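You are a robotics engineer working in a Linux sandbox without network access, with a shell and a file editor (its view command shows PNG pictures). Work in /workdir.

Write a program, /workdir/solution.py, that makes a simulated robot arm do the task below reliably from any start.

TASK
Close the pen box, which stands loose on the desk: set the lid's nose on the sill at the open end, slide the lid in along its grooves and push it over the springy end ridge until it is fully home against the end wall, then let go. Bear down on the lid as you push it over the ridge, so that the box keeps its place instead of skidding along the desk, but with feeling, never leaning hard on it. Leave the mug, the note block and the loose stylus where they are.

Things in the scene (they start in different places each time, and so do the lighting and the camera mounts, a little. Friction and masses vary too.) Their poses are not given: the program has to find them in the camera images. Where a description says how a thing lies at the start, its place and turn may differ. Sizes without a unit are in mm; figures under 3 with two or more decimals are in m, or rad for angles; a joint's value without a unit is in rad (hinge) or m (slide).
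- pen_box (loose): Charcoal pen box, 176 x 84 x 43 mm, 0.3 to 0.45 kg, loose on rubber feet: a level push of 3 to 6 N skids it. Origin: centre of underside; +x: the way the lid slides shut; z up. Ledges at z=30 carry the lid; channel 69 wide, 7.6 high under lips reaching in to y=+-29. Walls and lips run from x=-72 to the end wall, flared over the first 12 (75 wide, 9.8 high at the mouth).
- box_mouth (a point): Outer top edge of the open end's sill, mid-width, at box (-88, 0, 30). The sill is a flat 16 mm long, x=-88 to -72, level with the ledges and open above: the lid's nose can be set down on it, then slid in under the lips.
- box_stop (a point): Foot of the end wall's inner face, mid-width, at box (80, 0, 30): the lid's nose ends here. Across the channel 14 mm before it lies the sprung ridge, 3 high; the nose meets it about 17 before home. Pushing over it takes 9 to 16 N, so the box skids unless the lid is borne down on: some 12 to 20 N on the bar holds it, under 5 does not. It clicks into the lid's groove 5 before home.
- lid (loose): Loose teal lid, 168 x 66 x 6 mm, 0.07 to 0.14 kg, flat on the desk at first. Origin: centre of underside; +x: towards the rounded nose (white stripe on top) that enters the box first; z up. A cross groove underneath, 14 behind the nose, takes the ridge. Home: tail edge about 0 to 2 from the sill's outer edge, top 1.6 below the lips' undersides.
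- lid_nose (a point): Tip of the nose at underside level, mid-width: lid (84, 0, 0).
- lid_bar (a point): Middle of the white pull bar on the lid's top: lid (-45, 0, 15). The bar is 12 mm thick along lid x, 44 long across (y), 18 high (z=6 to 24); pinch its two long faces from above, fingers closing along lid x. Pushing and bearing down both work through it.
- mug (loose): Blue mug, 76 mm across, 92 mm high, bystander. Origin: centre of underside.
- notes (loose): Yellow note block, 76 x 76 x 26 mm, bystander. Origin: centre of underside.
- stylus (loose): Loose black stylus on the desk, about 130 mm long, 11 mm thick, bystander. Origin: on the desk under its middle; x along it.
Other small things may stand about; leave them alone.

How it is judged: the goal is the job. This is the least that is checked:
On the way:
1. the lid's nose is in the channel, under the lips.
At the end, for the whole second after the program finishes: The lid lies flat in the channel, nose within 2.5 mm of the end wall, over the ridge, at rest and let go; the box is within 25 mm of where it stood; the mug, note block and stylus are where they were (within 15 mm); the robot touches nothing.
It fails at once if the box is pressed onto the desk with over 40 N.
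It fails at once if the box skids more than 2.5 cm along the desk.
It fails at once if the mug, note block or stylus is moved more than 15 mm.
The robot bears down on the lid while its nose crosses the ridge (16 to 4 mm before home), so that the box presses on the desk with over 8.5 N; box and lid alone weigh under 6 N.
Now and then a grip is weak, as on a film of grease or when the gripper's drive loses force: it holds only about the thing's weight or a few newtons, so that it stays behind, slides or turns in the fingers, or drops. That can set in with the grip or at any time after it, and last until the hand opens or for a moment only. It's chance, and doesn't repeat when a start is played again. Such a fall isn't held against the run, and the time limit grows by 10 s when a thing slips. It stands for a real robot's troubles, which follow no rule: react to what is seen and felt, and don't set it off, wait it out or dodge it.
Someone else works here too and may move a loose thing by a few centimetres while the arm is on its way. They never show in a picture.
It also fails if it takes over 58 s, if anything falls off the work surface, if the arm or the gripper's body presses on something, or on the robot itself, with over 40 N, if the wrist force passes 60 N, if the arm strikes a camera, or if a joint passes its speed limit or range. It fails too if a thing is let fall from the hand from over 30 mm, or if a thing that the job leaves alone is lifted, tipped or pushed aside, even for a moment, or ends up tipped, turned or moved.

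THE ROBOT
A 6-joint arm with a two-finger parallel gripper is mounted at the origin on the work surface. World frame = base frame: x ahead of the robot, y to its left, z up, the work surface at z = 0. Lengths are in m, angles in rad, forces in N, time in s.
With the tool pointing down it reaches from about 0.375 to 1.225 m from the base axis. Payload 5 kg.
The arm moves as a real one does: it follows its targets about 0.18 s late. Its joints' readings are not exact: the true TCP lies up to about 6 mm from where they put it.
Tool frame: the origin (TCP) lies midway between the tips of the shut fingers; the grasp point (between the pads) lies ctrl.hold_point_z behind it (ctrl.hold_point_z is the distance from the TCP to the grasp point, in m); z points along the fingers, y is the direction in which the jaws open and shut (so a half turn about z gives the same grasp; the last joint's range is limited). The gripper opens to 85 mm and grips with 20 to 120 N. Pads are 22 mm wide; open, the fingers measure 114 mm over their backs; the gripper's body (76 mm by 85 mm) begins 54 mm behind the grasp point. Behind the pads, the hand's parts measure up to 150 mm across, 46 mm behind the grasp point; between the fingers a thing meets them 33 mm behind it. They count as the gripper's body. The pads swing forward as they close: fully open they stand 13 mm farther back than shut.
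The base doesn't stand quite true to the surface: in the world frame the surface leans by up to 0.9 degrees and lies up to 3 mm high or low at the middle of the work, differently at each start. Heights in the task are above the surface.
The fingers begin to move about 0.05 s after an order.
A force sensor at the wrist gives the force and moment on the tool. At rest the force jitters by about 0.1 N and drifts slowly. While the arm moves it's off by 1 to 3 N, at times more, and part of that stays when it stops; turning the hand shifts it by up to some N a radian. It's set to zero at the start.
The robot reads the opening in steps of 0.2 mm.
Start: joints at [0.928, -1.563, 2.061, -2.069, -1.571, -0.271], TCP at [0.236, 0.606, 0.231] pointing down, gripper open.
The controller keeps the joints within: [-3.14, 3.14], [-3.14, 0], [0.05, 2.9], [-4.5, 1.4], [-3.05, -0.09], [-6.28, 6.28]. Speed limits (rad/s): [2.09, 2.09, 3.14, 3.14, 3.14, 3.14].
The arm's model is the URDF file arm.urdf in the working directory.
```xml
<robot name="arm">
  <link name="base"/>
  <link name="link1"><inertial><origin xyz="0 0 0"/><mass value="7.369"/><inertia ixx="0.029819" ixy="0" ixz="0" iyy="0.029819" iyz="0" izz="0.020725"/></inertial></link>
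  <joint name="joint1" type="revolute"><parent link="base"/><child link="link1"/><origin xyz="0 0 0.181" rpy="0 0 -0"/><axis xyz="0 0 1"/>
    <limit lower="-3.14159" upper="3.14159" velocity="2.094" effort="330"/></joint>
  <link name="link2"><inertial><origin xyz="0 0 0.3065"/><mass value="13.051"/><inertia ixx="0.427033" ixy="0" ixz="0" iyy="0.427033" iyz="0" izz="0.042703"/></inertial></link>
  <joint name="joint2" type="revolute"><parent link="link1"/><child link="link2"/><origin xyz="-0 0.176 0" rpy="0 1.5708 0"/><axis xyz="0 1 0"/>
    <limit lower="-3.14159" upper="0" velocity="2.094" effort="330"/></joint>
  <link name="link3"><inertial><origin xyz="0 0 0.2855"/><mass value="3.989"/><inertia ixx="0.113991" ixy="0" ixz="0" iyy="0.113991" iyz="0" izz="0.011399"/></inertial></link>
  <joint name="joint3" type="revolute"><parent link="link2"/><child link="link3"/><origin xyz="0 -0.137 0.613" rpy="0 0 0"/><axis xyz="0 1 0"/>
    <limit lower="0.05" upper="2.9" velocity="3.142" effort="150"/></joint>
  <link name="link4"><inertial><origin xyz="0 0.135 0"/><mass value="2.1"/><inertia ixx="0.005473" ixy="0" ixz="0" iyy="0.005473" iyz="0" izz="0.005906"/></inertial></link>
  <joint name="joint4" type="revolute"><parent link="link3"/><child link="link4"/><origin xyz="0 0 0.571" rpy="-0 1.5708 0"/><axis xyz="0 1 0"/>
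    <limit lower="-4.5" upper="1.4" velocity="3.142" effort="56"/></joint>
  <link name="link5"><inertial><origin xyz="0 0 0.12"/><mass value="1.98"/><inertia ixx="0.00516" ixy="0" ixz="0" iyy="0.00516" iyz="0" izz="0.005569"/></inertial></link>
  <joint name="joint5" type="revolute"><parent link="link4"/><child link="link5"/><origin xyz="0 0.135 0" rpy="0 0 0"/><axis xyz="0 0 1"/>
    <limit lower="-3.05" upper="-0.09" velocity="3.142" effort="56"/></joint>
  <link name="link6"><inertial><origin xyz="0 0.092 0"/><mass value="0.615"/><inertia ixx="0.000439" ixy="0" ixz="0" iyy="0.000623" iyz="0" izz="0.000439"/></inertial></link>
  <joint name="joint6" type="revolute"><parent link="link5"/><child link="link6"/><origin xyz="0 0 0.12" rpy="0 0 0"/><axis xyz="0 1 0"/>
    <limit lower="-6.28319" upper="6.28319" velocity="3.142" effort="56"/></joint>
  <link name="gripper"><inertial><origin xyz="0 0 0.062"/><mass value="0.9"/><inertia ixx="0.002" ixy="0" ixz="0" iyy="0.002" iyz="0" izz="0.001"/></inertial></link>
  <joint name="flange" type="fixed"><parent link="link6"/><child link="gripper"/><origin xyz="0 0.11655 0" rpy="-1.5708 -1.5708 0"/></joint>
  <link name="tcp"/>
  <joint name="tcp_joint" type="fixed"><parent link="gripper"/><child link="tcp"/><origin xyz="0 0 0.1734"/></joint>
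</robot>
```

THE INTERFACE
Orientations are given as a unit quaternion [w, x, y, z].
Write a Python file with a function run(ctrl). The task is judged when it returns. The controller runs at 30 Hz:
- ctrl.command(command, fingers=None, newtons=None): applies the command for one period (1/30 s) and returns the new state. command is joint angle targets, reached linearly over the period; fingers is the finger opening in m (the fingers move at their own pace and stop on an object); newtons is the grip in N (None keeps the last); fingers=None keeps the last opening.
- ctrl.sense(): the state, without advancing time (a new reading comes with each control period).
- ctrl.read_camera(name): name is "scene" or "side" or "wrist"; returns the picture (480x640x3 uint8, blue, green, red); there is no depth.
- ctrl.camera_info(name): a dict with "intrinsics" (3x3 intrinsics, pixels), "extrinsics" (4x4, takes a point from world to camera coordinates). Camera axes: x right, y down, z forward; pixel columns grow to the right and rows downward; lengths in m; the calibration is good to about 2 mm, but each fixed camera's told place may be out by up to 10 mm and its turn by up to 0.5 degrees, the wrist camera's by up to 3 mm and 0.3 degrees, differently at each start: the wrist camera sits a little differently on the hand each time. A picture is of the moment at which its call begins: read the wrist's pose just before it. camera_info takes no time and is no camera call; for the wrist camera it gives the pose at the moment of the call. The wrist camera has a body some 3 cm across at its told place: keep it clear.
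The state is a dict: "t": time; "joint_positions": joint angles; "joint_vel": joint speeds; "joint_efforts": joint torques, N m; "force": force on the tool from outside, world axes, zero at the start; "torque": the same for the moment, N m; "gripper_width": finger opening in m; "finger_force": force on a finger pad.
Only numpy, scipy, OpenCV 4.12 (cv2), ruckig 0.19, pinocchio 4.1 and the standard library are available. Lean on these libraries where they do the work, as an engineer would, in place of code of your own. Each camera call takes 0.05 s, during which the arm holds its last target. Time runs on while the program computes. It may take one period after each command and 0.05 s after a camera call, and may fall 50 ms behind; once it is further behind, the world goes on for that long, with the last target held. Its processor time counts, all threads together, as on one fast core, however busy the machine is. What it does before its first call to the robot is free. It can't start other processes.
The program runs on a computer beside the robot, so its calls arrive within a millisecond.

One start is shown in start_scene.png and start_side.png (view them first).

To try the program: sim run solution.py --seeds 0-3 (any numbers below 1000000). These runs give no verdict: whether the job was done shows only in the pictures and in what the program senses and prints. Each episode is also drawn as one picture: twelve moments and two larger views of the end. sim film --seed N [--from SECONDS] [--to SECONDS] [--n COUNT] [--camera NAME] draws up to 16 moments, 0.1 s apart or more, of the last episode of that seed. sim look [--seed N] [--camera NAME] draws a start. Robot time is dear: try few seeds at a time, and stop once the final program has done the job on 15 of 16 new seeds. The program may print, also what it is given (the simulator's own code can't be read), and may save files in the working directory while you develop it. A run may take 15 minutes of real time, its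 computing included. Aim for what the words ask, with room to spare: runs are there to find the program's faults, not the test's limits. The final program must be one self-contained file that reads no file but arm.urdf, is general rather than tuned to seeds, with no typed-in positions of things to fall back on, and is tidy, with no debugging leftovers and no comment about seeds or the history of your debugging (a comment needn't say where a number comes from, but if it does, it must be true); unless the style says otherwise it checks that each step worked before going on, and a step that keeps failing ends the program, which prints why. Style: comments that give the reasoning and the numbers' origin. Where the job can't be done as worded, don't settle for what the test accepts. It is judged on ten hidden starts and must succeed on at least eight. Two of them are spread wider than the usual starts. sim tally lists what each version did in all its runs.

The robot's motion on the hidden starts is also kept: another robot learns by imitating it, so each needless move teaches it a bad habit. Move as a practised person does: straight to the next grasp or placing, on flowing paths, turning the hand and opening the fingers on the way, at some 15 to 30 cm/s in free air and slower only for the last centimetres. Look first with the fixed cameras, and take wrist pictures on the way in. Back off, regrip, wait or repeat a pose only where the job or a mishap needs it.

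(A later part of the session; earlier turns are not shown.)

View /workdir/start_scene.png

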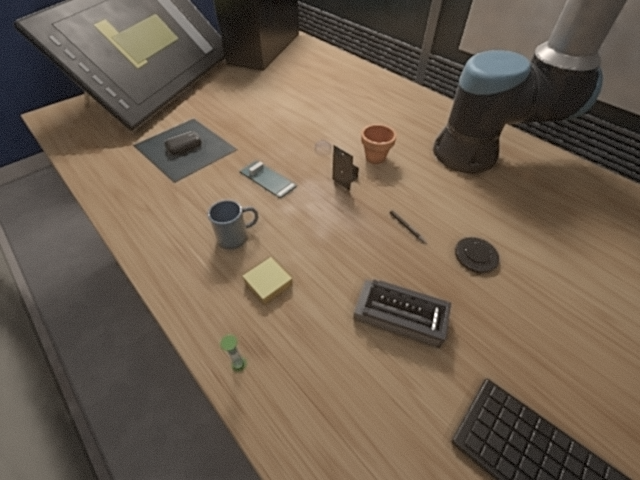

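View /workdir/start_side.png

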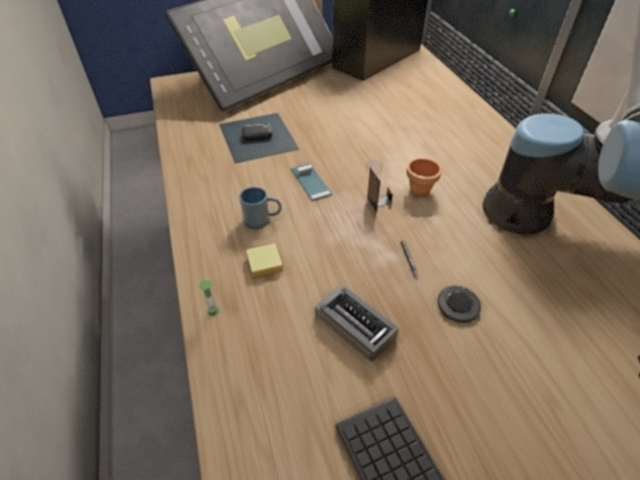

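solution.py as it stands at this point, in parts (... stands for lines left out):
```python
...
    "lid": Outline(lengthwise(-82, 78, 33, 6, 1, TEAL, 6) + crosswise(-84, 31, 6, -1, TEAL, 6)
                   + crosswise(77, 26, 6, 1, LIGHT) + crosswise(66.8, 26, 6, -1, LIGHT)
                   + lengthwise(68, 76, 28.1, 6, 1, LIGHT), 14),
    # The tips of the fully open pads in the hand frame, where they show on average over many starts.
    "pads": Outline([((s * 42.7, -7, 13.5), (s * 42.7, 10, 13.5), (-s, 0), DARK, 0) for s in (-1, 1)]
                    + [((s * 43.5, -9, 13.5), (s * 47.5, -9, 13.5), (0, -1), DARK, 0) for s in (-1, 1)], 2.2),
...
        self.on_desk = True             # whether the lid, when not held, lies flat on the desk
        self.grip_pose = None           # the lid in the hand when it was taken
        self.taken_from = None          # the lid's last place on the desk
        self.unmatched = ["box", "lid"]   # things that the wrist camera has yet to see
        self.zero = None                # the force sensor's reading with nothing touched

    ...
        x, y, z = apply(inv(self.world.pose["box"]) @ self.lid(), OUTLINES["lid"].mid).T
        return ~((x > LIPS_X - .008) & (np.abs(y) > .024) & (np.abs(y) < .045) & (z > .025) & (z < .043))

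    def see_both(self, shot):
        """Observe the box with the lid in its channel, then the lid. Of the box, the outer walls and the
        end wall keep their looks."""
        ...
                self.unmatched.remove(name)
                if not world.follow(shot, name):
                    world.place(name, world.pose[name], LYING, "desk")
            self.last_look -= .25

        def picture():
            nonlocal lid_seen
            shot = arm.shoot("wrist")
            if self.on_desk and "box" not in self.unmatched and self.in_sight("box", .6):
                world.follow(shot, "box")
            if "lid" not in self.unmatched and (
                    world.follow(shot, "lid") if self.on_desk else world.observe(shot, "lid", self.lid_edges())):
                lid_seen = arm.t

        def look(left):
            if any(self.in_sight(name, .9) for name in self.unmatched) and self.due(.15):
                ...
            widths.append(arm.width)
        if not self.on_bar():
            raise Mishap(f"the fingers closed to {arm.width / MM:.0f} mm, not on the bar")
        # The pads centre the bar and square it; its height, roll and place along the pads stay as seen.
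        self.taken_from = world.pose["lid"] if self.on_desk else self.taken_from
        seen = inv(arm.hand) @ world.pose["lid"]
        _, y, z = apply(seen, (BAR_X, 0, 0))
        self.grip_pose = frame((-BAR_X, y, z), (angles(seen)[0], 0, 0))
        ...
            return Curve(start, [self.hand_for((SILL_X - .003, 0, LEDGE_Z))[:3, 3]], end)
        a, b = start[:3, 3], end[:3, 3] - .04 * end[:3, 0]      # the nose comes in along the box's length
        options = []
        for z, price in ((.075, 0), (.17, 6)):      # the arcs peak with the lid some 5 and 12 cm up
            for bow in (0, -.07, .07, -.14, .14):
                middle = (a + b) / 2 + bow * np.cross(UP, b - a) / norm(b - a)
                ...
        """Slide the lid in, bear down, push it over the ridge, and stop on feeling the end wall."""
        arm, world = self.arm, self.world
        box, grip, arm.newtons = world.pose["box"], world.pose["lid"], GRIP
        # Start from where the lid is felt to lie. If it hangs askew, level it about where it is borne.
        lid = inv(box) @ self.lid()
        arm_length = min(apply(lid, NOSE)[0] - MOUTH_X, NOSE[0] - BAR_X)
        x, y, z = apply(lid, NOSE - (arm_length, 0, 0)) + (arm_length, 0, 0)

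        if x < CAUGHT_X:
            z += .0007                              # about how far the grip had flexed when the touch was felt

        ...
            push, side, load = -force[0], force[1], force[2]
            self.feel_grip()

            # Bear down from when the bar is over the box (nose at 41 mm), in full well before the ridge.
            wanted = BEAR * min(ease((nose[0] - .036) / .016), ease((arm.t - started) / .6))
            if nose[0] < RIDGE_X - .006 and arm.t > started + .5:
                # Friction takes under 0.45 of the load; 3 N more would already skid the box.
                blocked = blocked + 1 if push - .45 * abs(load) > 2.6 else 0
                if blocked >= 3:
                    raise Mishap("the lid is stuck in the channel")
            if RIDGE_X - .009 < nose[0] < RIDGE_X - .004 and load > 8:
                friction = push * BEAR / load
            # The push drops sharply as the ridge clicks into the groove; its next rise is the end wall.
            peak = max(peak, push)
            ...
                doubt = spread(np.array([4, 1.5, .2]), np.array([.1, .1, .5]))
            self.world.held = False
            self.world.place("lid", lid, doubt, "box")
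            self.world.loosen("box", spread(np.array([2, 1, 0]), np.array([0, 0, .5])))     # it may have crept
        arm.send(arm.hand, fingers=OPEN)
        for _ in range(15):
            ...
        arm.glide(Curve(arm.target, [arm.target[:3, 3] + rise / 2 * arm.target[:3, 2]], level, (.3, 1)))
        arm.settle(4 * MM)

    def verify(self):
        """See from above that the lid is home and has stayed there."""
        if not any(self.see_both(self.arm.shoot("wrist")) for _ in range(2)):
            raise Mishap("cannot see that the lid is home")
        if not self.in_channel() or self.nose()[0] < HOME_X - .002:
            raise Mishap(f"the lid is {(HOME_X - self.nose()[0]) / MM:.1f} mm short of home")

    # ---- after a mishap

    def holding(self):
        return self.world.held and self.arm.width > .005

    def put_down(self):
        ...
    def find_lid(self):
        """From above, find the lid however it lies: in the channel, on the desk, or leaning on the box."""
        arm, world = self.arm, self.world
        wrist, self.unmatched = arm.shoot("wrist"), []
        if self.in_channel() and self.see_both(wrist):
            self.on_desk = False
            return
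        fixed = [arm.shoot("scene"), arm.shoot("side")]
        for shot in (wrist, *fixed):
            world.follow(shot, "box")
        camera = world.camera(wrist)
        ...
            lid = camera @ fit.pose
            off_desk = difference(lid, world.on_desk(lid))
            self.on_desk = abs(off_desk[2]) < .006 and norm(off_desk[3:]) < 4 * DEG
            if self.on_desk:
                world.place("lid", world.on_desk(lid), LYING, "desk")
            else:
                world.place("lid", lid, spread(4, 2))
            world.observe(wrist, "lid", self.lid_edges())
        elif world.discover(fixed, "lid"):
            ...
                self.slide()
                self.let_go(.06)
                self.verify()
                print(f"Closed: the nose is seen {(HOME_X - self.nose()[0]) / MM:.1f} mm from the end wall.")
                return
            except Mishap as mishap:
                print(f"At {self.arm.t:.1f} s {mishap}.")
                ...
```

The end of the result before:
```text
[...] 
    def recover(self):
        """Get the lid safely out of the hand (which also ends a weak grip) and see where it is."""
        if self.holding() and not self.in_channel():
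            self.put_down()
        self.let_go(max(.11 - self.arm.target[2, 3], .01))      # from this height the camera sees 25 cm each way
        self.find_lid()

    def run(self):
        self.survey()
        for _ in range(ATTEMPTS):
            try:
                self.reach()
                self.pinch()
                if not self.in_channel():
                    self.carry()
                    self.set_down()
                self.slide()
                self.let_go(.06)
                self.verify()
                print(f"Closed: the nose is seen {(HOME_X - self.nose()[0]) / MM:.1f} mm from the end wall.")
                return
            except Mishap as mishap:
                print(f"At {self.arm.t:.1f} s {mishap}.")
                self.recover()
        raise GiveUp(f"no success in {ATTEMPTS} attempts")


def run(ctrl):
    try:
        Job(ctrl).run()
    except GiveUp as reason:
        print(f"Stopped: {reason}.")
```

```bash
cd /workdir; python - <<'EOF'
exec(open('edlib.py').read())
between("    def see_both","    def due",'''    def see_in_channel(self):
        """Observe the box, then the lid in its channel; says whether each was seen. With the lid in it,
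        only the box's outer walls and its end wall keep their looks."""
        world, box = self.world, OUTLINES["box"]
        uncovered = np.where(box.across, box.mid[:, 0] > 0, box.kind == GREY)
        for _ in range(2):
            shot = self.arm.shoot("wrist")
            seen = world.observe(shot, "box", uncovered), world.observe(shot, "lid", self.lid_edges())
            if all(seen):
                break
            for name in ("box", "lid"):             # look further afield
                world.loosen(name, spread(np.array([5, 1.5, .5]), .3))
        return seen

''')
between("    def verify","    # ---- after a mishap",'''    def verify(self):
        """See from above that the lid is home and has stayed there."""
        if not all(self.see_in_channel()):
            print("The click and the end wall were felt, but the camera could not confirm that the lid is home.")
            return
        gap = HOME_X - self.nose()[0]
        if gap > .002:                              # 2.5 mm are allowed, and the gap is seen to about 0.5 mm
            raise Mishap(f"the lid is {gap / MM:.1f} mm short of home")
        print(f"Closed: the nose is seen {gap / MM:.1f} mm from the end wall.")

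''')
rep('''                print(f"Closed: the nose is seen {(HOME_X - self.nose()[0]) / MM:.1f} mm from the end wall.")
''','')
rep('''        wrist, self.unmatched = arm.shoot("wrist"), []
        if self.in_channel() and self.see_both(wrist):
            self.on_desk = False
            return
        fixed = [arm.shoot("scene"), arm.shoot("side")]
''','''        self.unmatched = []
        if self.in_channel() and self.see_in_channel()[1]:
            self.on_desk = False
            return
        if self.in_channel() and self.nose()[0] > .01:      # it cannot have fallen out from so far in
            raise GiveUp("cannot see the lid in the channel")
        wrist, *fixed = [arm.shoot(name) for name in ("wrist", "scene", "side")]
''')
rep("spread(np.array([2, 1, 0]), np.array([0, 0, .5])))     # it may","spread(np.array([3, 1.5, 0]), np.array([0, 0, .5])))   # it may")
rep("friction = push * BEAR / load","friction = min(push / load, .45) * BEAR")
rep("BEAR = 18 ","BEAR = 17 ")
rep("# Friction takes under 0.45 of the load; 3 N more would already skid the box.","# Friction takes about a quarter of the load, so 0.45 is generous; 3 N more could skid the box.")
rep("some 5 and 12 cm up","some 5 and 14 cm up")
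rep("on average over many starts","on average over a dozen starts")
rep('''        arm_length = min(apply(lid, NOSE)[0] - MOUTH_X, NOSE[0] - BAR_X)
        x, y, z = apply(lid, NOSE - (arm_length, 0, 0)) + (arm_length, 0, 0)

''','''        inside = np.array([min(apply(lid, NOSE)[0] - MOUTH_X, NOSE[0] - BAR_X), 0, 0])
        x, y, z = apply(lid, NOSE - inside) + inside
''')
rep("level it about where it is borne.","level it about the sill's edge,\n        # or about the bar once that is over the box.")
rep("# Bear down from when the bar is over the box (nose at 41 mm), in full well before the ridge.","# Bear down as the bar comes over the box (nose at 41 mm), and in full well before the ridge.")
rep('''            if "lid" not in self.unmatched and (
                    world.follow(shot, "lid") if self.on_desk else world.observe(shot, "lid", self.lid_edges())):
                lid_seen = arm.t
''','''            if "lid" not in self.unmatched:
                found = world.follow(shot, "lid") if self.on_desk else world.observe(shot, "lid", self.lid_edges())
                lid_seen = arm.t if found else lid_seen
''')
rep("            self.last_look -= .25\n","            self.last_look -= .25                   # so the wrist picture follows in 0.1 s\n")
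rep('''        # The pads centre the bar and square it; its height, roll and place along the pads stay as seen.
        self.taken_from = world.pose["lid"] if self.on_desk else self.taken_from
''','''        if self.on_desk:
            self.taken_from = world.pose["lid"]
        # The pads centre the bar and square it; its height, roll and place along the pads stay as seen.
''')
rep('''        self.unmatched = ["box", "lid"]   # things that''','''        self.unmatched = list(SLABS)    # the things that''')
save()
EOF
sed -n '1,/^class Job/p' solution.py; sim run solution.py --seeds 100-107
```

```text
"""Close the pen box: take the lid by its bar, set its nose on the sill, slide it in and press it home.

Seeing   The straight edges of box and lid are fitted in every picture. One Kalman filter holds their
         poses together with the errors of the cameras' mounts, of the joints' readings and of the desk.
Moving   Free moves follow Bezier curves, timed by ruckig, and bend towards each new sighting.
Feeling  In the channel the hand gives way to the wrist force; over the ridge it holds a set load.
Mishaps  Whatever goes wrong ends the same way: let go safely, see where the lid lies, go on from there.

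Poses are 4x4 matrices. The "hand" frame lies at the TCP with the axes of a lid that it holds: x along
the jaws' travel towards the nose, z up. Sizes of the box and lid are those of the task's description.
"""
import cv2
import numpy as np
import pinocchio as pin
from ruckig import InputParameter, Ruckig, RuckigError, Synchronization, Trajectory
from scipy.interpolate import BPoly

cv2.setNumThreads(1)            # all threads' time counts, so more threads would only add overhead
inv, norm = np.linalg.inv, np.linalg.norm
MM, DEG = 1e-3, np.pi / 180
UP = np.array([0, 0, 1.])

PERIOD, EXPOSURE = 1 / 30, .05  # the controller's period, and how long a camera call holds the arm
WORK_CENTRE, WORK_HALF = np.array([.6, 0]), np.array([.33, .55])    # the desk in reach, searched as a whole

NOSE = np.array([.084, 0, 0])   # on the lid
BAR_X = -.045
TIPS_Z = .009                   # fingertips 3 mm above the lid's top: 15 of the bar's 18 mm are in the pads
LEDGE_Z = .030                  # on the box
MOUTH_X, LIPS_X = -.088, -.072  # the sill lies between these
SILL_X = -.081                  # where the nose is set down: about 8 mm of room either way
CAUGHT_X = -.055                # with the nose past the flare, the lips carry the lid on their own
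RIDGE_X, HOME_X = .063, .080    # where the nose meets the ridge and the end wall

# How far this arm's joints stand from their readings: the mean of fits to the pictures of seven trials.
# The filter only starts from here.
JOINT_OFFSETS = np.array([.3, -.05, .05, -.27, .31, -.68]) * DEG

OPEN = .040                     # 14 mm of room on both sides of the bar, yet narrow beside the mug
PINCH = 20                      # N; the pads swing forward under load and would press the lid on the desk
GRIP = 80                       # N; the push (up to some 20 N) acts along the jaws and must not part them
BEAR = 17                       # N; among the 12 to 20 N that hold the box, and far from the 40 N limit
ATTEMPTS = 4                    # some 14 s each, so more would not fit in the time allowed


class Mishap(Exception):
    """A step did not work out, but the job can be taken up again."""


class GiveUp(Exception):
    """The job cannot be finished."""


# ------------------------------------------------------------------------------------------- geometry

def frame(xyz=(0, 0, 0), rpy=(0, 0, 0)):
    return pin.SE3(pin.rpy.rpyToMatrix(*map(float, rpy)), np.array(xyz, float)).homogeneous


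def untwist(d):
    return pin.exp6(np.asarray(d, float)).homogeneous


def adjoint(T):
    return pin.SE3(T).action


def apply(T, points):
    return np.asarray(points) @ T[:3, :3].T + T[:3, 3]


def angles(T):
    return pin.rpy.matrixToRpy(T[:3, :3])


def difference(A, B):
    """The shift and the rotation vector, in world axes, that take pose B to pose A."""
    return np.r_[A[:3, 3] - B[:3, 3], pin.log3(A[:3, :3] @ B[:3, :3].T)]


def displaced(T, d):
    return pin.SE3(pin.exp3(d[3:]) @ T[:3, :3], T[:3, 3] + d[:3]).homogeneous


def spread(mm, deg):
    """Covariance of a pose, from its standard deviations along and about its own axes."""
    return np.diag(np.r_[np.ones(3) * mm * MM, np.ones(3) * deg * DEG] ** 2)


ROUGH = spread(5, np.array([.6, .6, 3]))                        # the error of a search by colour
LYING = spread(np.array([15, 15, .5]), np.array([.1, .1, 4]))   # anywhere nearby, but flat on the desk
FALLEN = spread(8, np.array([6, 4, 4]))                         # between two of the guessed ways to lean


def lid_shift(A, B):
    """How far the nose's corners or the bar's foot move between two poses of the lid."""
    points = np.array([(.084, .033, 0), (.084, -.033, 0), (BAR_X, 0, 0)])
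    return norm(apply(A, points) - apply(B, points), axis=1).max()


def ease(u):
    u = np.clip(u, 0, 1)
    return u * u * (3 - 2 * u)


def beyond(value, band):
    """The part of a value that lies outside a dead band."""
    return value - np.clip(value, -band, band)


class Kinematics:
    def __init__(self):
        self.model = pin.buildModelFromUrdf("arm.urdf")
        tcp = self.model.frames[self.model.getFrameId("tcp")]
        turn = pin.SE3(np.array([[0., -1, 0], [-1, 0, 0], [0, 0, -1]]), np.zeros(3))
        self.hand = self.model.addFrame(
            pin.Frame("hand", tcp.parentJoint, tcp.placement * turn, pin.FrameType.OP_FRAME))
        self.data = self.model.createData()

    def forward(self, q):
        pin.framesForwardKinematics(self.model, self.data, q)
        return self.data.oMf[self.hand].homogeneous

    def jacobian(self, q):
        return pin.computeFrameJacobian(self.model, self.data, q, self.hand)

    def inverse(self, T, q):
        for _ in range(10):
            error = pin.log6(pin.SE3(inv(self.forward(q)) @ T)).vector
            if norm(error) < 1e-7:
                return q
            q = q + np.linalg.solve(self.jacobian(q), error)
        raise GiveUp("the hand cannot reach the place")


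# --------------------------------------------------------------------------------------------- vision

# What happens on crossing an edge outwards: grey gets warm, teal ends, it gets darker, it gets lighter.
GREY, TEAL, LIGHT, DARK = range(4)


class Outline:
    """A thing's straight edges (in mm), cut into short pieces that are each looked for on their own."""

    def __init__(self, edges, piece):
        rows = []
        for a, b, out, kind, side in edges:
            a, b = np.array(a, float), np.array(b, float)
            n = max(1, round(norm(b - a) / piece))
            rows += [np.r_[a + (b - a) * (i + .5) / n, (b - a) / n, out, 0, kind, side] for i in range(n)]
        rows = np.array(rows)
        self.mid, self.along, self.out = rows[:, 0:3] * MM, rows[:, 3:6] * MM, rows[:, 6:9]
        self.kind, self.side = rows[:, 9].astype(int), rows[:, 10] * MM
        self.across = self.out[:, 0] != 0


def lengthwise(x0, x1, y, z, sign, kind, side=0):
    return [((x0, s * y, z), (x1, s * y, z), (0, s * sign), kind, side) for s in (-1, 1)]


def crosswise(x, y, z, sign, kind, side=0):
    return [((x, -y, z), (x, y, z), (sign, 0), kind, side)]


OUTLINES = {
    # Only the top faces: the box's flanks mirror the desk and cannot be told from it. The tenths of a
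    # millimetre, and the place of the lid's stripe, were measured in wrist pictures.
    "box": Outline(lengthwise(-58, 86, 41.8, 42.6, 1, GREY) + lengthwise(-58, 78, 29, 42.6, -1, LIGHT)
                   + crosswise(87.8, 40, 42.6, 1, GREY) + crosswise(80, 27, 42.6, -1, LIGHT)
                   + crosswise(-87.7, 40, 30, -1, GREY) + crosswise(-72.1, 27, 30, 1, LIGHT)
                   + lengthwise(-87, -75, 41.6, 30, 1, GREY), 14),
    "lid": Outline(lengthwise(-82, 78, 33, 6, 1, TEAL, 6) + crosswise(-84, 31, 6, -1, TEAL, 6)
                   + crosswise(77, 26, 6, 1, LIGHT) + crosswise(66.8, 26, 6, -1, LIGHT)
                   + lengthwise(68, 76, 28.1, 6, 1, LIGHT), 14),
    # The tips of the fully open pads in the hand frame, where they show on average over a dozen starts.
    "pads": Outline([((s * 42.7, -7, 13.5), (s * 42.7, 10, 13.5), (-s, 0), DARK, 0) for s in (-1, 1)]
                    + [((s * 43.5, -9, 13.5), (s * 47.5, -9, 13.5), (0, -1), DARK, 0) for s in (-1, 1)], 2.2),
}
SLABS = {"box": (.176, .084, .036), "lid": (.168, .066, .006)}    # length, width, height of what is seen


class Shot:
    """One picture, with the camera's told pose and a mask of what is known to be in the way."""

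    def __init__(self, name, info, image, q, dq):
        self.name, self.image, self.q, self.dq = name, image, q, dq
        self.K = np.array(info["intrinsics"])
        self.told = inv(np.array(info["extrinsics"]))
        self.hidden = np.zeros(image.shape[:2], np.uint8)

    def pixels(self, points):
        p = points @ self.K.T
        return p[..., :2] / np.maximum(p[..., 2:], 1e-3)

    def silhouette(self, T, low, high):
        """Mask of a cuboid that has pose T in the camera's frame."""
        corners = np.array(np.meshgrid(*zip(low, high))).reshape(3, -1).T
        hull = cv2.convexHull(np.int32(self.pixels(apply(T, corners)).clip(-5000, 5000)))
        return cv2.fillConvexPoly(np.zeros_like(self.hidden), hull, 1)

    def hide_fingers(self, opening):
        """The fingers' outline as read off wrist pictures, with some 8 px of margin."""
        tip = 28 + 1150 * opening
        knuckle = 104 + 1600 * opening
        half = np.array([(tip, 280), (tip + 38, 325), (knuckle, 335), (340, 335 + .62 * (340 - knuckle)), (340, 480)])
        outline = np.vstack([half, half[::-1] * (-1, 1)]) + (302, 0)
        cv2.fillPoly(self.hidden, [np.int32(outline)], 1)

    def shows(self, uv):
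        h, w = self.hidden.shape
        u, v = np.round(uv).astype(int).T
        inside = (u > 2) & (u < w - 3) & (v > 2) & (v < h - 3)
        return inside & (self.hidden[v.clip(0, h - 1), u.clip(0, w - 1)] == 0)


def find_edges(shot, outline, T, reach, use):
    """Look for each piece of an outline, at pose T in the camera's frame, up to `reach` px to its sides.

    Gives the pieces in view and, for those, the offsets found (px) and their derivatives by the pose."""
    ray = inv(T)[:3, 3] - outline.mid
    flank_shows = (ray * outline.out).sum(1) / norm(ray, axis=1) > .45     # then the colour ends at its foot
    mid = outline.mid - np.outer(flank_shows * outline.side, UP)
    P = apply(T, mid)
    uv = shot.pixels(P)
    along = shot.pixels(apply(T, mid + outline.along / 2)) - shot.pixels(apply(T, mid - outline.along / 2))
    normal = along[:, ::-1] * (1, -1) / (norm(along, axis=1, keepdims=True) + 1e-9)
    normal *= np.sign(((shot.pixels(apply(T, mid + outline.out * MM)) - uv) * normal).sum(1, keepdims=True))
    seen = use & shot.shows(uv + along / 2) & shot.shows(uv - along / 2) & shot.shows(uv + 3 * normal)
    if not seen.any():
        return seen, np.zeros(0, bool), np.zeros(0), np.zeros((0, 6))
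    mid, P, uv, along, normal, kind = (a[seen] for a in (mid, P, uv, along, normal, outline.kind))

    # Colour profiles across the pieces in half-pixel steps, each averaged over 7 lines against noise.
    steps = np.arange(-2 * reach - 3, 2 * reach + 4) / 2
    grid = (uv[:, None, None] + along[:, None, None] * np.linspace(-.42, .42, 7)[:, None, None]
            + normal[:, None, None] * steps[:, None]).astype(np.float32)
    strip = cv2.remap(shot.image, grid.reshape(-1, len(steps), 2), None, cv2.INTER_LINEAR,
                      borderMode=cv2.BORDER_REPLICATE).reshape(len(uv), 7, -1, 3).mean(1)
    # Shares of the brightness are blind to shadows. They saturate so that the first change counts,
    # not the larger one from a mirroring flank to the desk behind it.
    total = strip.sum(2) + 20
    warm, red = (strip[..., 2] - strip[..., 0]) / total, (strip[..., 2] - strip[..., 1]) / total
    cue = np.choose(kind[:, None], [((warm - warm.min(1, keepdims=True)) / .09).clip(0, 1),
                                    ((red - red.min(1, keepdims=True)) / .14).clip(0, 1),
                                    -np.log(total), np.log(total)])
    rise, at, rows = cue[:, 4:] - cue[:, :-4], steps[2:-2], np.arange(len(uv))
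    best = (rise * (1 - .4 * (at / at[-1]) ** 2))[:, 1:-1].argmax(1) + 1
    found = rise[rows, best] > .12
    # The cue says which edge it is; the peak of the plain colour gradient says just where.
    slope = norm(strip[:, 3:-1] - strip[:, 1:-3], axis=2)
    best = (slope * (np.abs(at - at[best, None]) <= 1))[:, 1:-1].argmax(1) + 1
    a, b, c = (slope[rows, best + k] for k in (-1, 0, 1))
    offset = at[best] + .5 * (.5 * (c - a) / np.maximum(2 * b - a - c, 1e-6)).clip(-1, 1)

    g = np.c_[normal, -(normal * P[:, :2]).sum(1) / P[:, 2]] * shot.K[0, 0] / P[:, 2:] @ T[:3, :3]
    return seen, found, offset, np.c_[g, np.cross(mid, g)]


class Fit:
    """Robust Gauss-Newton fit of an outline, expected at pose T in the camera's frame with covariance S."""

    def __init__(self, shot, outline, T, S, reach, use=True, guess=None):
        d, prior = np.zeros(6) if guess is None else pin.log6(pin.SE3(inv(T) @ guess)).vector, inv(S)
        for r in (reach, max(2, reach // 2), 2, 2):
            seen, found, offset, J = find_edges(shot, outline, T @ untwist(d), r, use)
            step, noise = np.zeros(6), max(.5, r / 6)
            for scale in np.geomspace(r, 1.6 * noise, 5):
                w = found / (1 + ((offset - J @ step) / scale) ** 2) ** 2 / noise ** 2
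                self.information = J.T @ (J * w[:, None])
                step = np.linalg.solve(self.information + prior, J.T @ (w * offset) - prior @ d)
            d = d + step
        on_edge = found & (np.abs(offset - J @ step) < 1)
        self.change, self.pose, self.hits, self.seen = d, T @ untwist(d), int(on_edge.sum()), len(on_edge)
        self.surprise = d @ prior @ d       # chi-square with six degrees of freedom: over 30 is not chance
        # Long and short edges must each match, for a thing shifted lengthwise still matches the long ones.
        groups = [on_edge[group[seen]] for group in (outline.across, ~outline.across) if (group & use).sum() >= 7]
        self.in_view = bool(groups) and all(len(group) >= 3 for group in groups)
        self.good = self.in_view and all(group.mean() >= .55 for group in groups) and self.surprise < 30


def top_view(shot, camera, centre, half, z, cell):
    """The picture laid onto the level plane at height z (rows along y), and where it is valid."""
    plane = np.array([[cell, 0, centre[0] - half[0]], [0, cell, centre[1] - half[1]], [0, 0, z], [0, 0, 1]])
    H, size = shot.K @ inv(camera)[:3] @ plane, tuple(int(2 * h / cell) + 1 for h in half)
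    flags = cv2.WARP_INVERSE_MAP | cv2.INTER_LINEAR
    view = cv2.warpPerspective(cv2.blur(shot.image, (3, 3)), H, size, flags=flags)
    valid = cv2.warpPerspective(np.uint8(shot.hidden == 0) * 255, H, size, flags=flags) == 255
    return view.astype(np.float32), valid


def likeness(name, view, valid):
    """How much each cell looks like the lid, the box, or anything but desk (0 to 1)."""
    if not valid.any():
        return np.zeros(valid.shape, np.float32)
    b, g, r = view.transpose(2, 0, 1)
    # The desk fills most of the view, and glare can wash colours out by half: compare with the desk.
    wood = max(np.percentile((r - b)[valid], 70), 20)
    if name == "lid":
        like = ((g - r + 6) / 14).clip(0, 1) * ((g - b + 12) / 8).clip(0, 1)
< truncated lines 300-384 >
...)
            H[:, -1] = -H[:, self.at["joints"]] @ shot.dq
        # Light and blur move whole edges by a fraction of a pixel, which no number of pieces averages
        # out. That matters most for the distance, read from the size, and for the tilts.
        ray = inv(T)[:3, 3]
        blur = norm(H[:3, -1]) * 2 * max(self.delay, .002) / MM
        pixel = norm(ray) / shot.K[0, 0] / MM * (1 if shot.name == "wrist" else 2) + .2 * blur
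        floor = spread(.3 * pixel, np.minimum(pixel * np.array([.8, .4, .08]), 1.5))
        floor[:3, :3] += np.outer(ray, ray) * (pixel / 200) ** 2
        return T, H, H @ self.P @ H.T + floor

    def fit(self, shot, name, use=True, guess=None):
        """Fit a thing near a guess, or else near where it is expected, looking as far as it is uncertain."""
        T, _, S = self.predict(shot, name)
        doubt = np.sqrt(S[0, 0] + S[1, 1]) * shot.K[0, 0] / norm(T[:3, 3])
        reach = int(np.clip(2 * doubt, 4, 12)) if guess is None else 2
        return Fit(shot, OUTLINES[name], T, S, reach, use, guess)

    def observe(self, shot, name, use=True, guess=None):
        """Fit a thing and, if it is there, learn from it."""
        fit = self.fit(shot, name, use, guess)
        if fit.good:
            _, H, S = self.predict(shot, name)
            gain = self.P @ H.T @ inv(S)
            self.P -= gain @ (S - inv(inv(S) + fit.information)) @ gain.T
            self.P = (self.P + self.P.T) / 2
            change = gain @ fit.change
            self.offsets, self.delay = self.offsets + change[self.at["joints"]], self.delay + change[-1]
            for block in self.pose:
                self.pose[block] = self.pose[block] @ untwist(change[self.at[block]])
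        return fit.good

    def best_fit(self, shot, name, guesses, covariance):
        """The best of the fits from several guessed world poses."""
        view = inv(self.camera(shot))
        reach = 8 if shot.name == "wrist" else 4
        return max((Fit(shot, OUTLINES[name], view @ T, covariance, reach) for T in guesses),
                   key=lambda fit: (fit.good, fit.hits))

    def discover(self, shots, name):
        """Find a thing anywhere in reach, in the fixed cameras' pictures."""
        views = [(shot, self.camera(shot)) for shot in shots]
        options = []
        for x, y, yaw in search(name, views, WORK_CENTRE, WORK_HALF, np.arange(0, 180, 7.5) * DEG, .005, 3):
            near = [search(name, [view], np.array([x, y]), .018, yaw + np.arange(-6, 7, 3) * DEG, .003)[0]
                    for view in views]
            for flip in (0, np.pi):
                fits = [self.best_fit(shot, name, [frame((*p[:2], 0), (0, 0, p[2] + flip))], ROUGH)
                        for shot, p in zip(shots, near)]
                options.append((sum(fit.hits for fit in fits), fits))
        fits = max(options, key=lambda option: option[0])[1]
        sure = [(shot, camera @ fit.pose, fit.pose) for (shot, camera), fit in zip(views, fits)
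                if fit.hits >= .55 * len(OUTLINES[name].mid)]
        if not sure:
            return False
        first, last = sure[0][1], sure[-1][1]
        self.place(name, self.on_desk(displaced(first, difference(last, first) / 2)), LYING, "desk")
        for shot, _, pose in sure:
            self.observe(shot, name, guess=pose)
        return True

    def follow(self, shot, name):
        """Observe a thing that lies on the desk; if it fits better somewhere nearby, it has been moved."""
        fit = self.fit(shot, name)
        if fit.in_view and not (fit.good and fit.hits >= .85 * fit.seen):
            old, camera = self.pose[name], self.camera(shot)
            x, y, yaw = search(name, [(shot, camera)], old[:3, 3], .07,
                               angles(old)[2] + np.arange(-32, 33, 4) * DEG, .004)[0]
            flips = (0, np.pi) if shot.name == "wrist" else (0,)        # from close by, the ends differ clearly
            other = self.best_fit(shot, name, [self.on_desk(frame((x, y, 0), (0, 0, yaw + f))) for f in flips], ROUGH)
            if (other.good and other.hits >= .4 * len(OUTLINES[name].mid)
                    and (fit.surprise >= 30 or other.hits > fit.hits + .12 * fit.seen)):
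                # The errors that are still unknown may explain the new place; if not, the thing has moved.
                again = self.fit(shot, name, guess=other.pose)
                if not again.good or again.hits < .9 * other.hits:
                    self.place(name, self.on_desk(camera @ other.pose), LYING, "desk")
                return self.observe(shot, name, guess=other.pose)
        return self.observe(shot, name)


class Clutter:
    """Maps of where the desk is not bare: anything at all, and things too tall to carry the lid over."""
    CELL = .005

    def __init__(self, world, shots):
        views = []
        for shot in shots:
            camera = world.camera(shot)
            for name, top in (("box", .043), ("lid", .024)):
                half = np.array(SLABS[name][:2]) / 2 + .008
                shot.hidden |= shot.silhouette(inv(camera) @ world.pose[name], (*-half, 0), (*half, top))
            views.append((shot, camera))

        def covered(*heights):
            return [likeness("any", *top_view(*view, WORK_CENTRE, WORK_HALF, z, self.CELL)) > .5
                    for view in views for z in heights]

        # A tall thing covers its place at both heights, from both cameras; the stylus is too thin for that.
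        tall = cv2.morphologyEx(np.uint8(np.all(covered(.03, .07), 0)), cv2.MORPH_OPEN, np.ones((3, 3)))
        self.room = {kind: cv2.distanceTransform(np.uint8(mask == 0), cv2.DIST_L2, 3) * self.CELL
                     for kind, mask in (("any", np.any(covered(.006), 0)), ("tall", tall))}

    def gap(self, lid, kind):
        """About how far the lid at this pose is from the nearest such thing, seen from above."""
        spine = apply(lid, np.outer(np.linspace(-.06, .06, 5), (1, 0, 0)))[:, :2]
        room = self.room[kind]
        col, row = np.int32((spine - WORK_CENTRE + WORK_HALF) / self.CELL + .5).T
        return room[row.clip(0, room.shape[0] - 1), col.clip(0, room.shape[1] - 1)].min() - .04


# --------------------------------------------------------------------------------------------- motion

class Follower:
    """Numbers that go to their targets within limits of speed, acceleration and jerk."""

    def __init__(self, speed, acceleration, braking=None):
        n = len(speed)
        self.ruckig, self.trajectory, self.input = Ruckig(n), Trajectory(n), InputParameter(n)
        self.input.max_velocity, self.input.max_acceleration = speed, acceleration
        self.input.min_acceleration = [-a for a in braking or acceleration]
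        self.input.max_jerk = [6 * a for a in acceleration]
        self.input.synchronization = Synchronization.No
        self.value, self.target, self.time = np.zeros(n), None, 0.

    def advance(self, target, dt):
        i = self.input
        if self.target is None or norm(target - self.target) > 1e-6:
            i.target_position, fresh = list(target), Trajectory(len(target))
            try:
                self.ruckig.calculate(i, fresh)
                self.trajectory, self.target, self.time = fresh, np.array(target), 0.
            except RuckigError:     # a numerical corner: stay on the old trajectory and ask again next period
                pass
        self.time += dt
        i.current_position, i.current_velocity, i.current_acceleration = self.trajectory.at_time(self.time)
        self.value = np.array(i.current_position)
        return self.value


class Curve:
    """A Bezier curve between two hand poses. The hand turns within the stretch `turn` of its length."""

    def __init__(self, start, via, end, turn=(0, 1)):
        self.start, self.end, self.turn = start, end, turn
        controls = np.array([start[:3, 3], *via, end[:3, 3]])
        self.points = BPoly(controls[:, None], [0, 1])(np.linspace(0, 1, 300))
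        self.run = np.r_[0, np.cumsum(norm(np.diff(self.points, axis=0), axis=1) + 1e-9)]
        self.length, self.rotation = self.run[-1], difference(end, start)[3:]

    def at(self, s):
        point = np.array([np.interp(s, self.run, axis) for axis in self.points.T])
        share = ease((s / self.length - self.turn[0]) / (self.turn[1] - self.turn[0]))
        return displaced(self.start, np.r_[point - self.start[:3, 3], share * self.rotation])


class Arm:
    def __init__(self, ctrl):
        self.ctrl, self.kin = ctrl, Kinematics()
        self.state = ctrl.sense()
        self.q = np.array(self.state["joint_positions"])        # the joint targets last sent
        self.offsets = JOINT_OFFSETS.copy()                     # the joints' offsets now allowed for
        self.target = self.kin.forward(self.q + self.offsets)
        mount = inv(self.kin.forward(self.q)) @ inv(ctrl.camera_info("wrist")["extrinsics"])
        self.world = World(self.kin, mount)
        self.newtons = PINCH
        self.owed = 0.

    t = property(lambda self: self.state["t"])
    width = property(lambda self: self.state["gripper_width"])
    joints = property(lambda self: np.array(self.state["joint_positions"]))
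    hand = property(lambda self: self.kin.forward(self.joints + self.offsets))
    wrench = property(lambda self: np.r_[self.state["force"], self.state["torque"]])

    def send(self, target=None, fingers=None):
        if target is not None:
            self.target = target
            q = self.kin.inverse(target, self.q + self.offsets) - self.offsets
            self.q = self.q + (q - self.q) / max(1, np.abs(q - self.q).max() / (1.8 * PERIOD))   # limit 2.09 rad/s
        self.state = self.ctrl.command(self.q, fingers=fingers, newtons=self.newtons)

    def shoot(self, name):
        info = self.ctrl.camera_info(name)
        shot = Shot(name, info, self.ctrl.read_camera(name), self.joints, np.array(self.state["joint_vel"]))
        if name == "wrist":
            shot.hide_fingers(self.width)
        return shot

    def pace(self, picture):
        """How far a move advances in the next period. A camera call holds the arm, so the move gets half
        that time ahead before it and makes up the other half after it; the arm then runs on evenly."""
        lead = EXPOSURE / 2 if picture else 0
        dt, self.owed = PERIOD + self.owed + lead, lead
        return dt

    def settle(self, within=.5 * MM):
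        for _ in range(15):
            if norm(self.hand[:3, 3] - self.target[:3, 3]) < within:
                break
            self.send()

    def tare(self):
        """The wrench that the sensor reads at rest, here and now."""
        readings = []
        for _ in range(3):
            self.send()
            readings.append(self.wrench)
        return np.mean(readings, 0)

    def glide(self, curve, speed=.28, goal=None, look=None, guard=None, fingers=None):
        """Follow a curve, whose end bends towards goal().

        look(left) may name something to call that takes a picture; guard(left) is asked each period and
        may end the move. Both are told how much of the curve is left."""
        speed = min(speed, .8 * curve.length * np.ptp(curve.turn) / (norm(curve.rotation) + 1e-9))   # 1.2 rad/s
        along = Follower([speed], [.55], [.3])
        bend = Follower([.12] * 3 + [.6] * 3, [.5] * 3 + [2.5] * 3)
        while True:
            left = curve.length - along.value[0]
            picture = look(left) if look else None
            dt = self.pace(picture)
            wanted = difference(goal(), curve.end) if goal else np.zeros(6)
            lag = wanted - bend.advance(wanted, dt)
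            lag = norm(lag[:3]) + .1 * norm(lag[3:])
            # If the goal has jumped, stay out of the last 4 cm until the hand has caught up with it.
            s = along.advance([curve.length if lag < .008 else max(curve.length - .04, 0)], dt)[0]
            if goal:
                self.offsets += .2 * (self.world.offsets - self.offsets)
            self.send(displaced(curve.at(s), bend.value), fingers)
            if picture:
                picture()
            elif s > curve.length - 1e-5 and lag < 1e-4:
                return
            if guard and guard(left):
                return


# ------------------------------------------------------------------------------------------- the job

class Job:
seed 100: ran (18.69 s, 0.12 s of it while the program computed)
  peaks (forces smoothed over 0.04 s; joint_speed as a share of its limit): {'wrist_N': 28.39, 'joint_speed': 0.34}
  printed:
    At 4.7 s lost sight of the lid.
    Closed: the nose is seen 0.1 mm from the end wall.
seed 101: ran (15.43 s, 0.12 s of it while the program computed)
  peaks (forces smoothed over 0.04 s; joint_speed as a share of its limit): {'wrist_N': 21.17, 'joint_speed': 0.29}
  printed:
    Closed: the nose is seen -0.7 mm from the end wall.
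seed 102: ran (16.47 s, 0.24 s of it while the program computed)
  peaks (forces smoothed over 0.04 s; joint_speed as a share of its limit): {'wrist_N': 20.76, 'joint_speed': 0.35}; upsets: ['lid was moved 26 mm at 3.8 s']
  printed:
    Closed: the nose is seen -0.4 mm from the end wall.
seed 103: ran (24.61 s, 0.17 s of it while the program computed)
  peaks (forces smoothed over 0.04 s; joint_speed as a share of its limit): {'wrist_N': 23.2, 'joint_speed': 0.57}; upsets: ['lid was moved 18 mm at 3.8 s']
  printed:
    At 10.9 s lost sight of the lid.
    Closed: the nose is seen -0.5 mm from the end wall.
seed 104: ran (15.82 s, 0.07 s of it while the program computed)
  peaks (forces smoothed over 0.04 s; joint_speed as a share of its limit): {'wrist_N': 22.86, 'joint_speed': 0.29}
  printed:
    Closed: the nose is seen -0.9 mm from the end wall.
seed 105: ran (15.89 s, 0.09 s of it while the program computed)
  peaks (forces smoothed over 0.04 s; joint_speed as a share of its limit): {'wrist_N': 22.76, 'joint_speed': 0.3}; upsets: ['lid was moved 29 mm at 3.9 s']
  printed:
    Closed: the nose is seen 0.1 mm from the end wall.
seed 106: ran (15.87 s, 0.12 s of it while the program computed)
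  peaks (forces smoothed over 0.04 s; joint_speed as a share of its limit): {'wrist_N': 22.34, 'joint_speed': 0.34}
  printed:
    Closed: the nose is seen -0.3 mm from the end wall.
seed 107: ran (16.08 s, 0.15 s of it while the program computed)
  peaks (forces smoothed over 0.04 s; joint_speed as a share of its limit): {'wrist_N': 21.06, 'joint_speed': 0.32}
  printed:
    Closed: the nose is seen -0.3 mm from the end wall.
seed 100 drawn, picture: /workdir/pics/film_46_100.png
seed 101 drawn, picture: /workdir/pics/film_46_101.png
seed 102 drawn, picture: /workdir/pics/film_46_102.png
seed 103 drawn, picture: /workdir/pics/film_46_103.png
seed 104 drawn, picture: /workdir/pics/film_46_104.png
seed 105 drawn, picture: /workdir/pics/film_46_105.png
seed 106 drawn, picture: /workdir/pics/film_46_106.png
seed 107 drawn, picture: /workdir/pics/film_46_107.png
8 run
```

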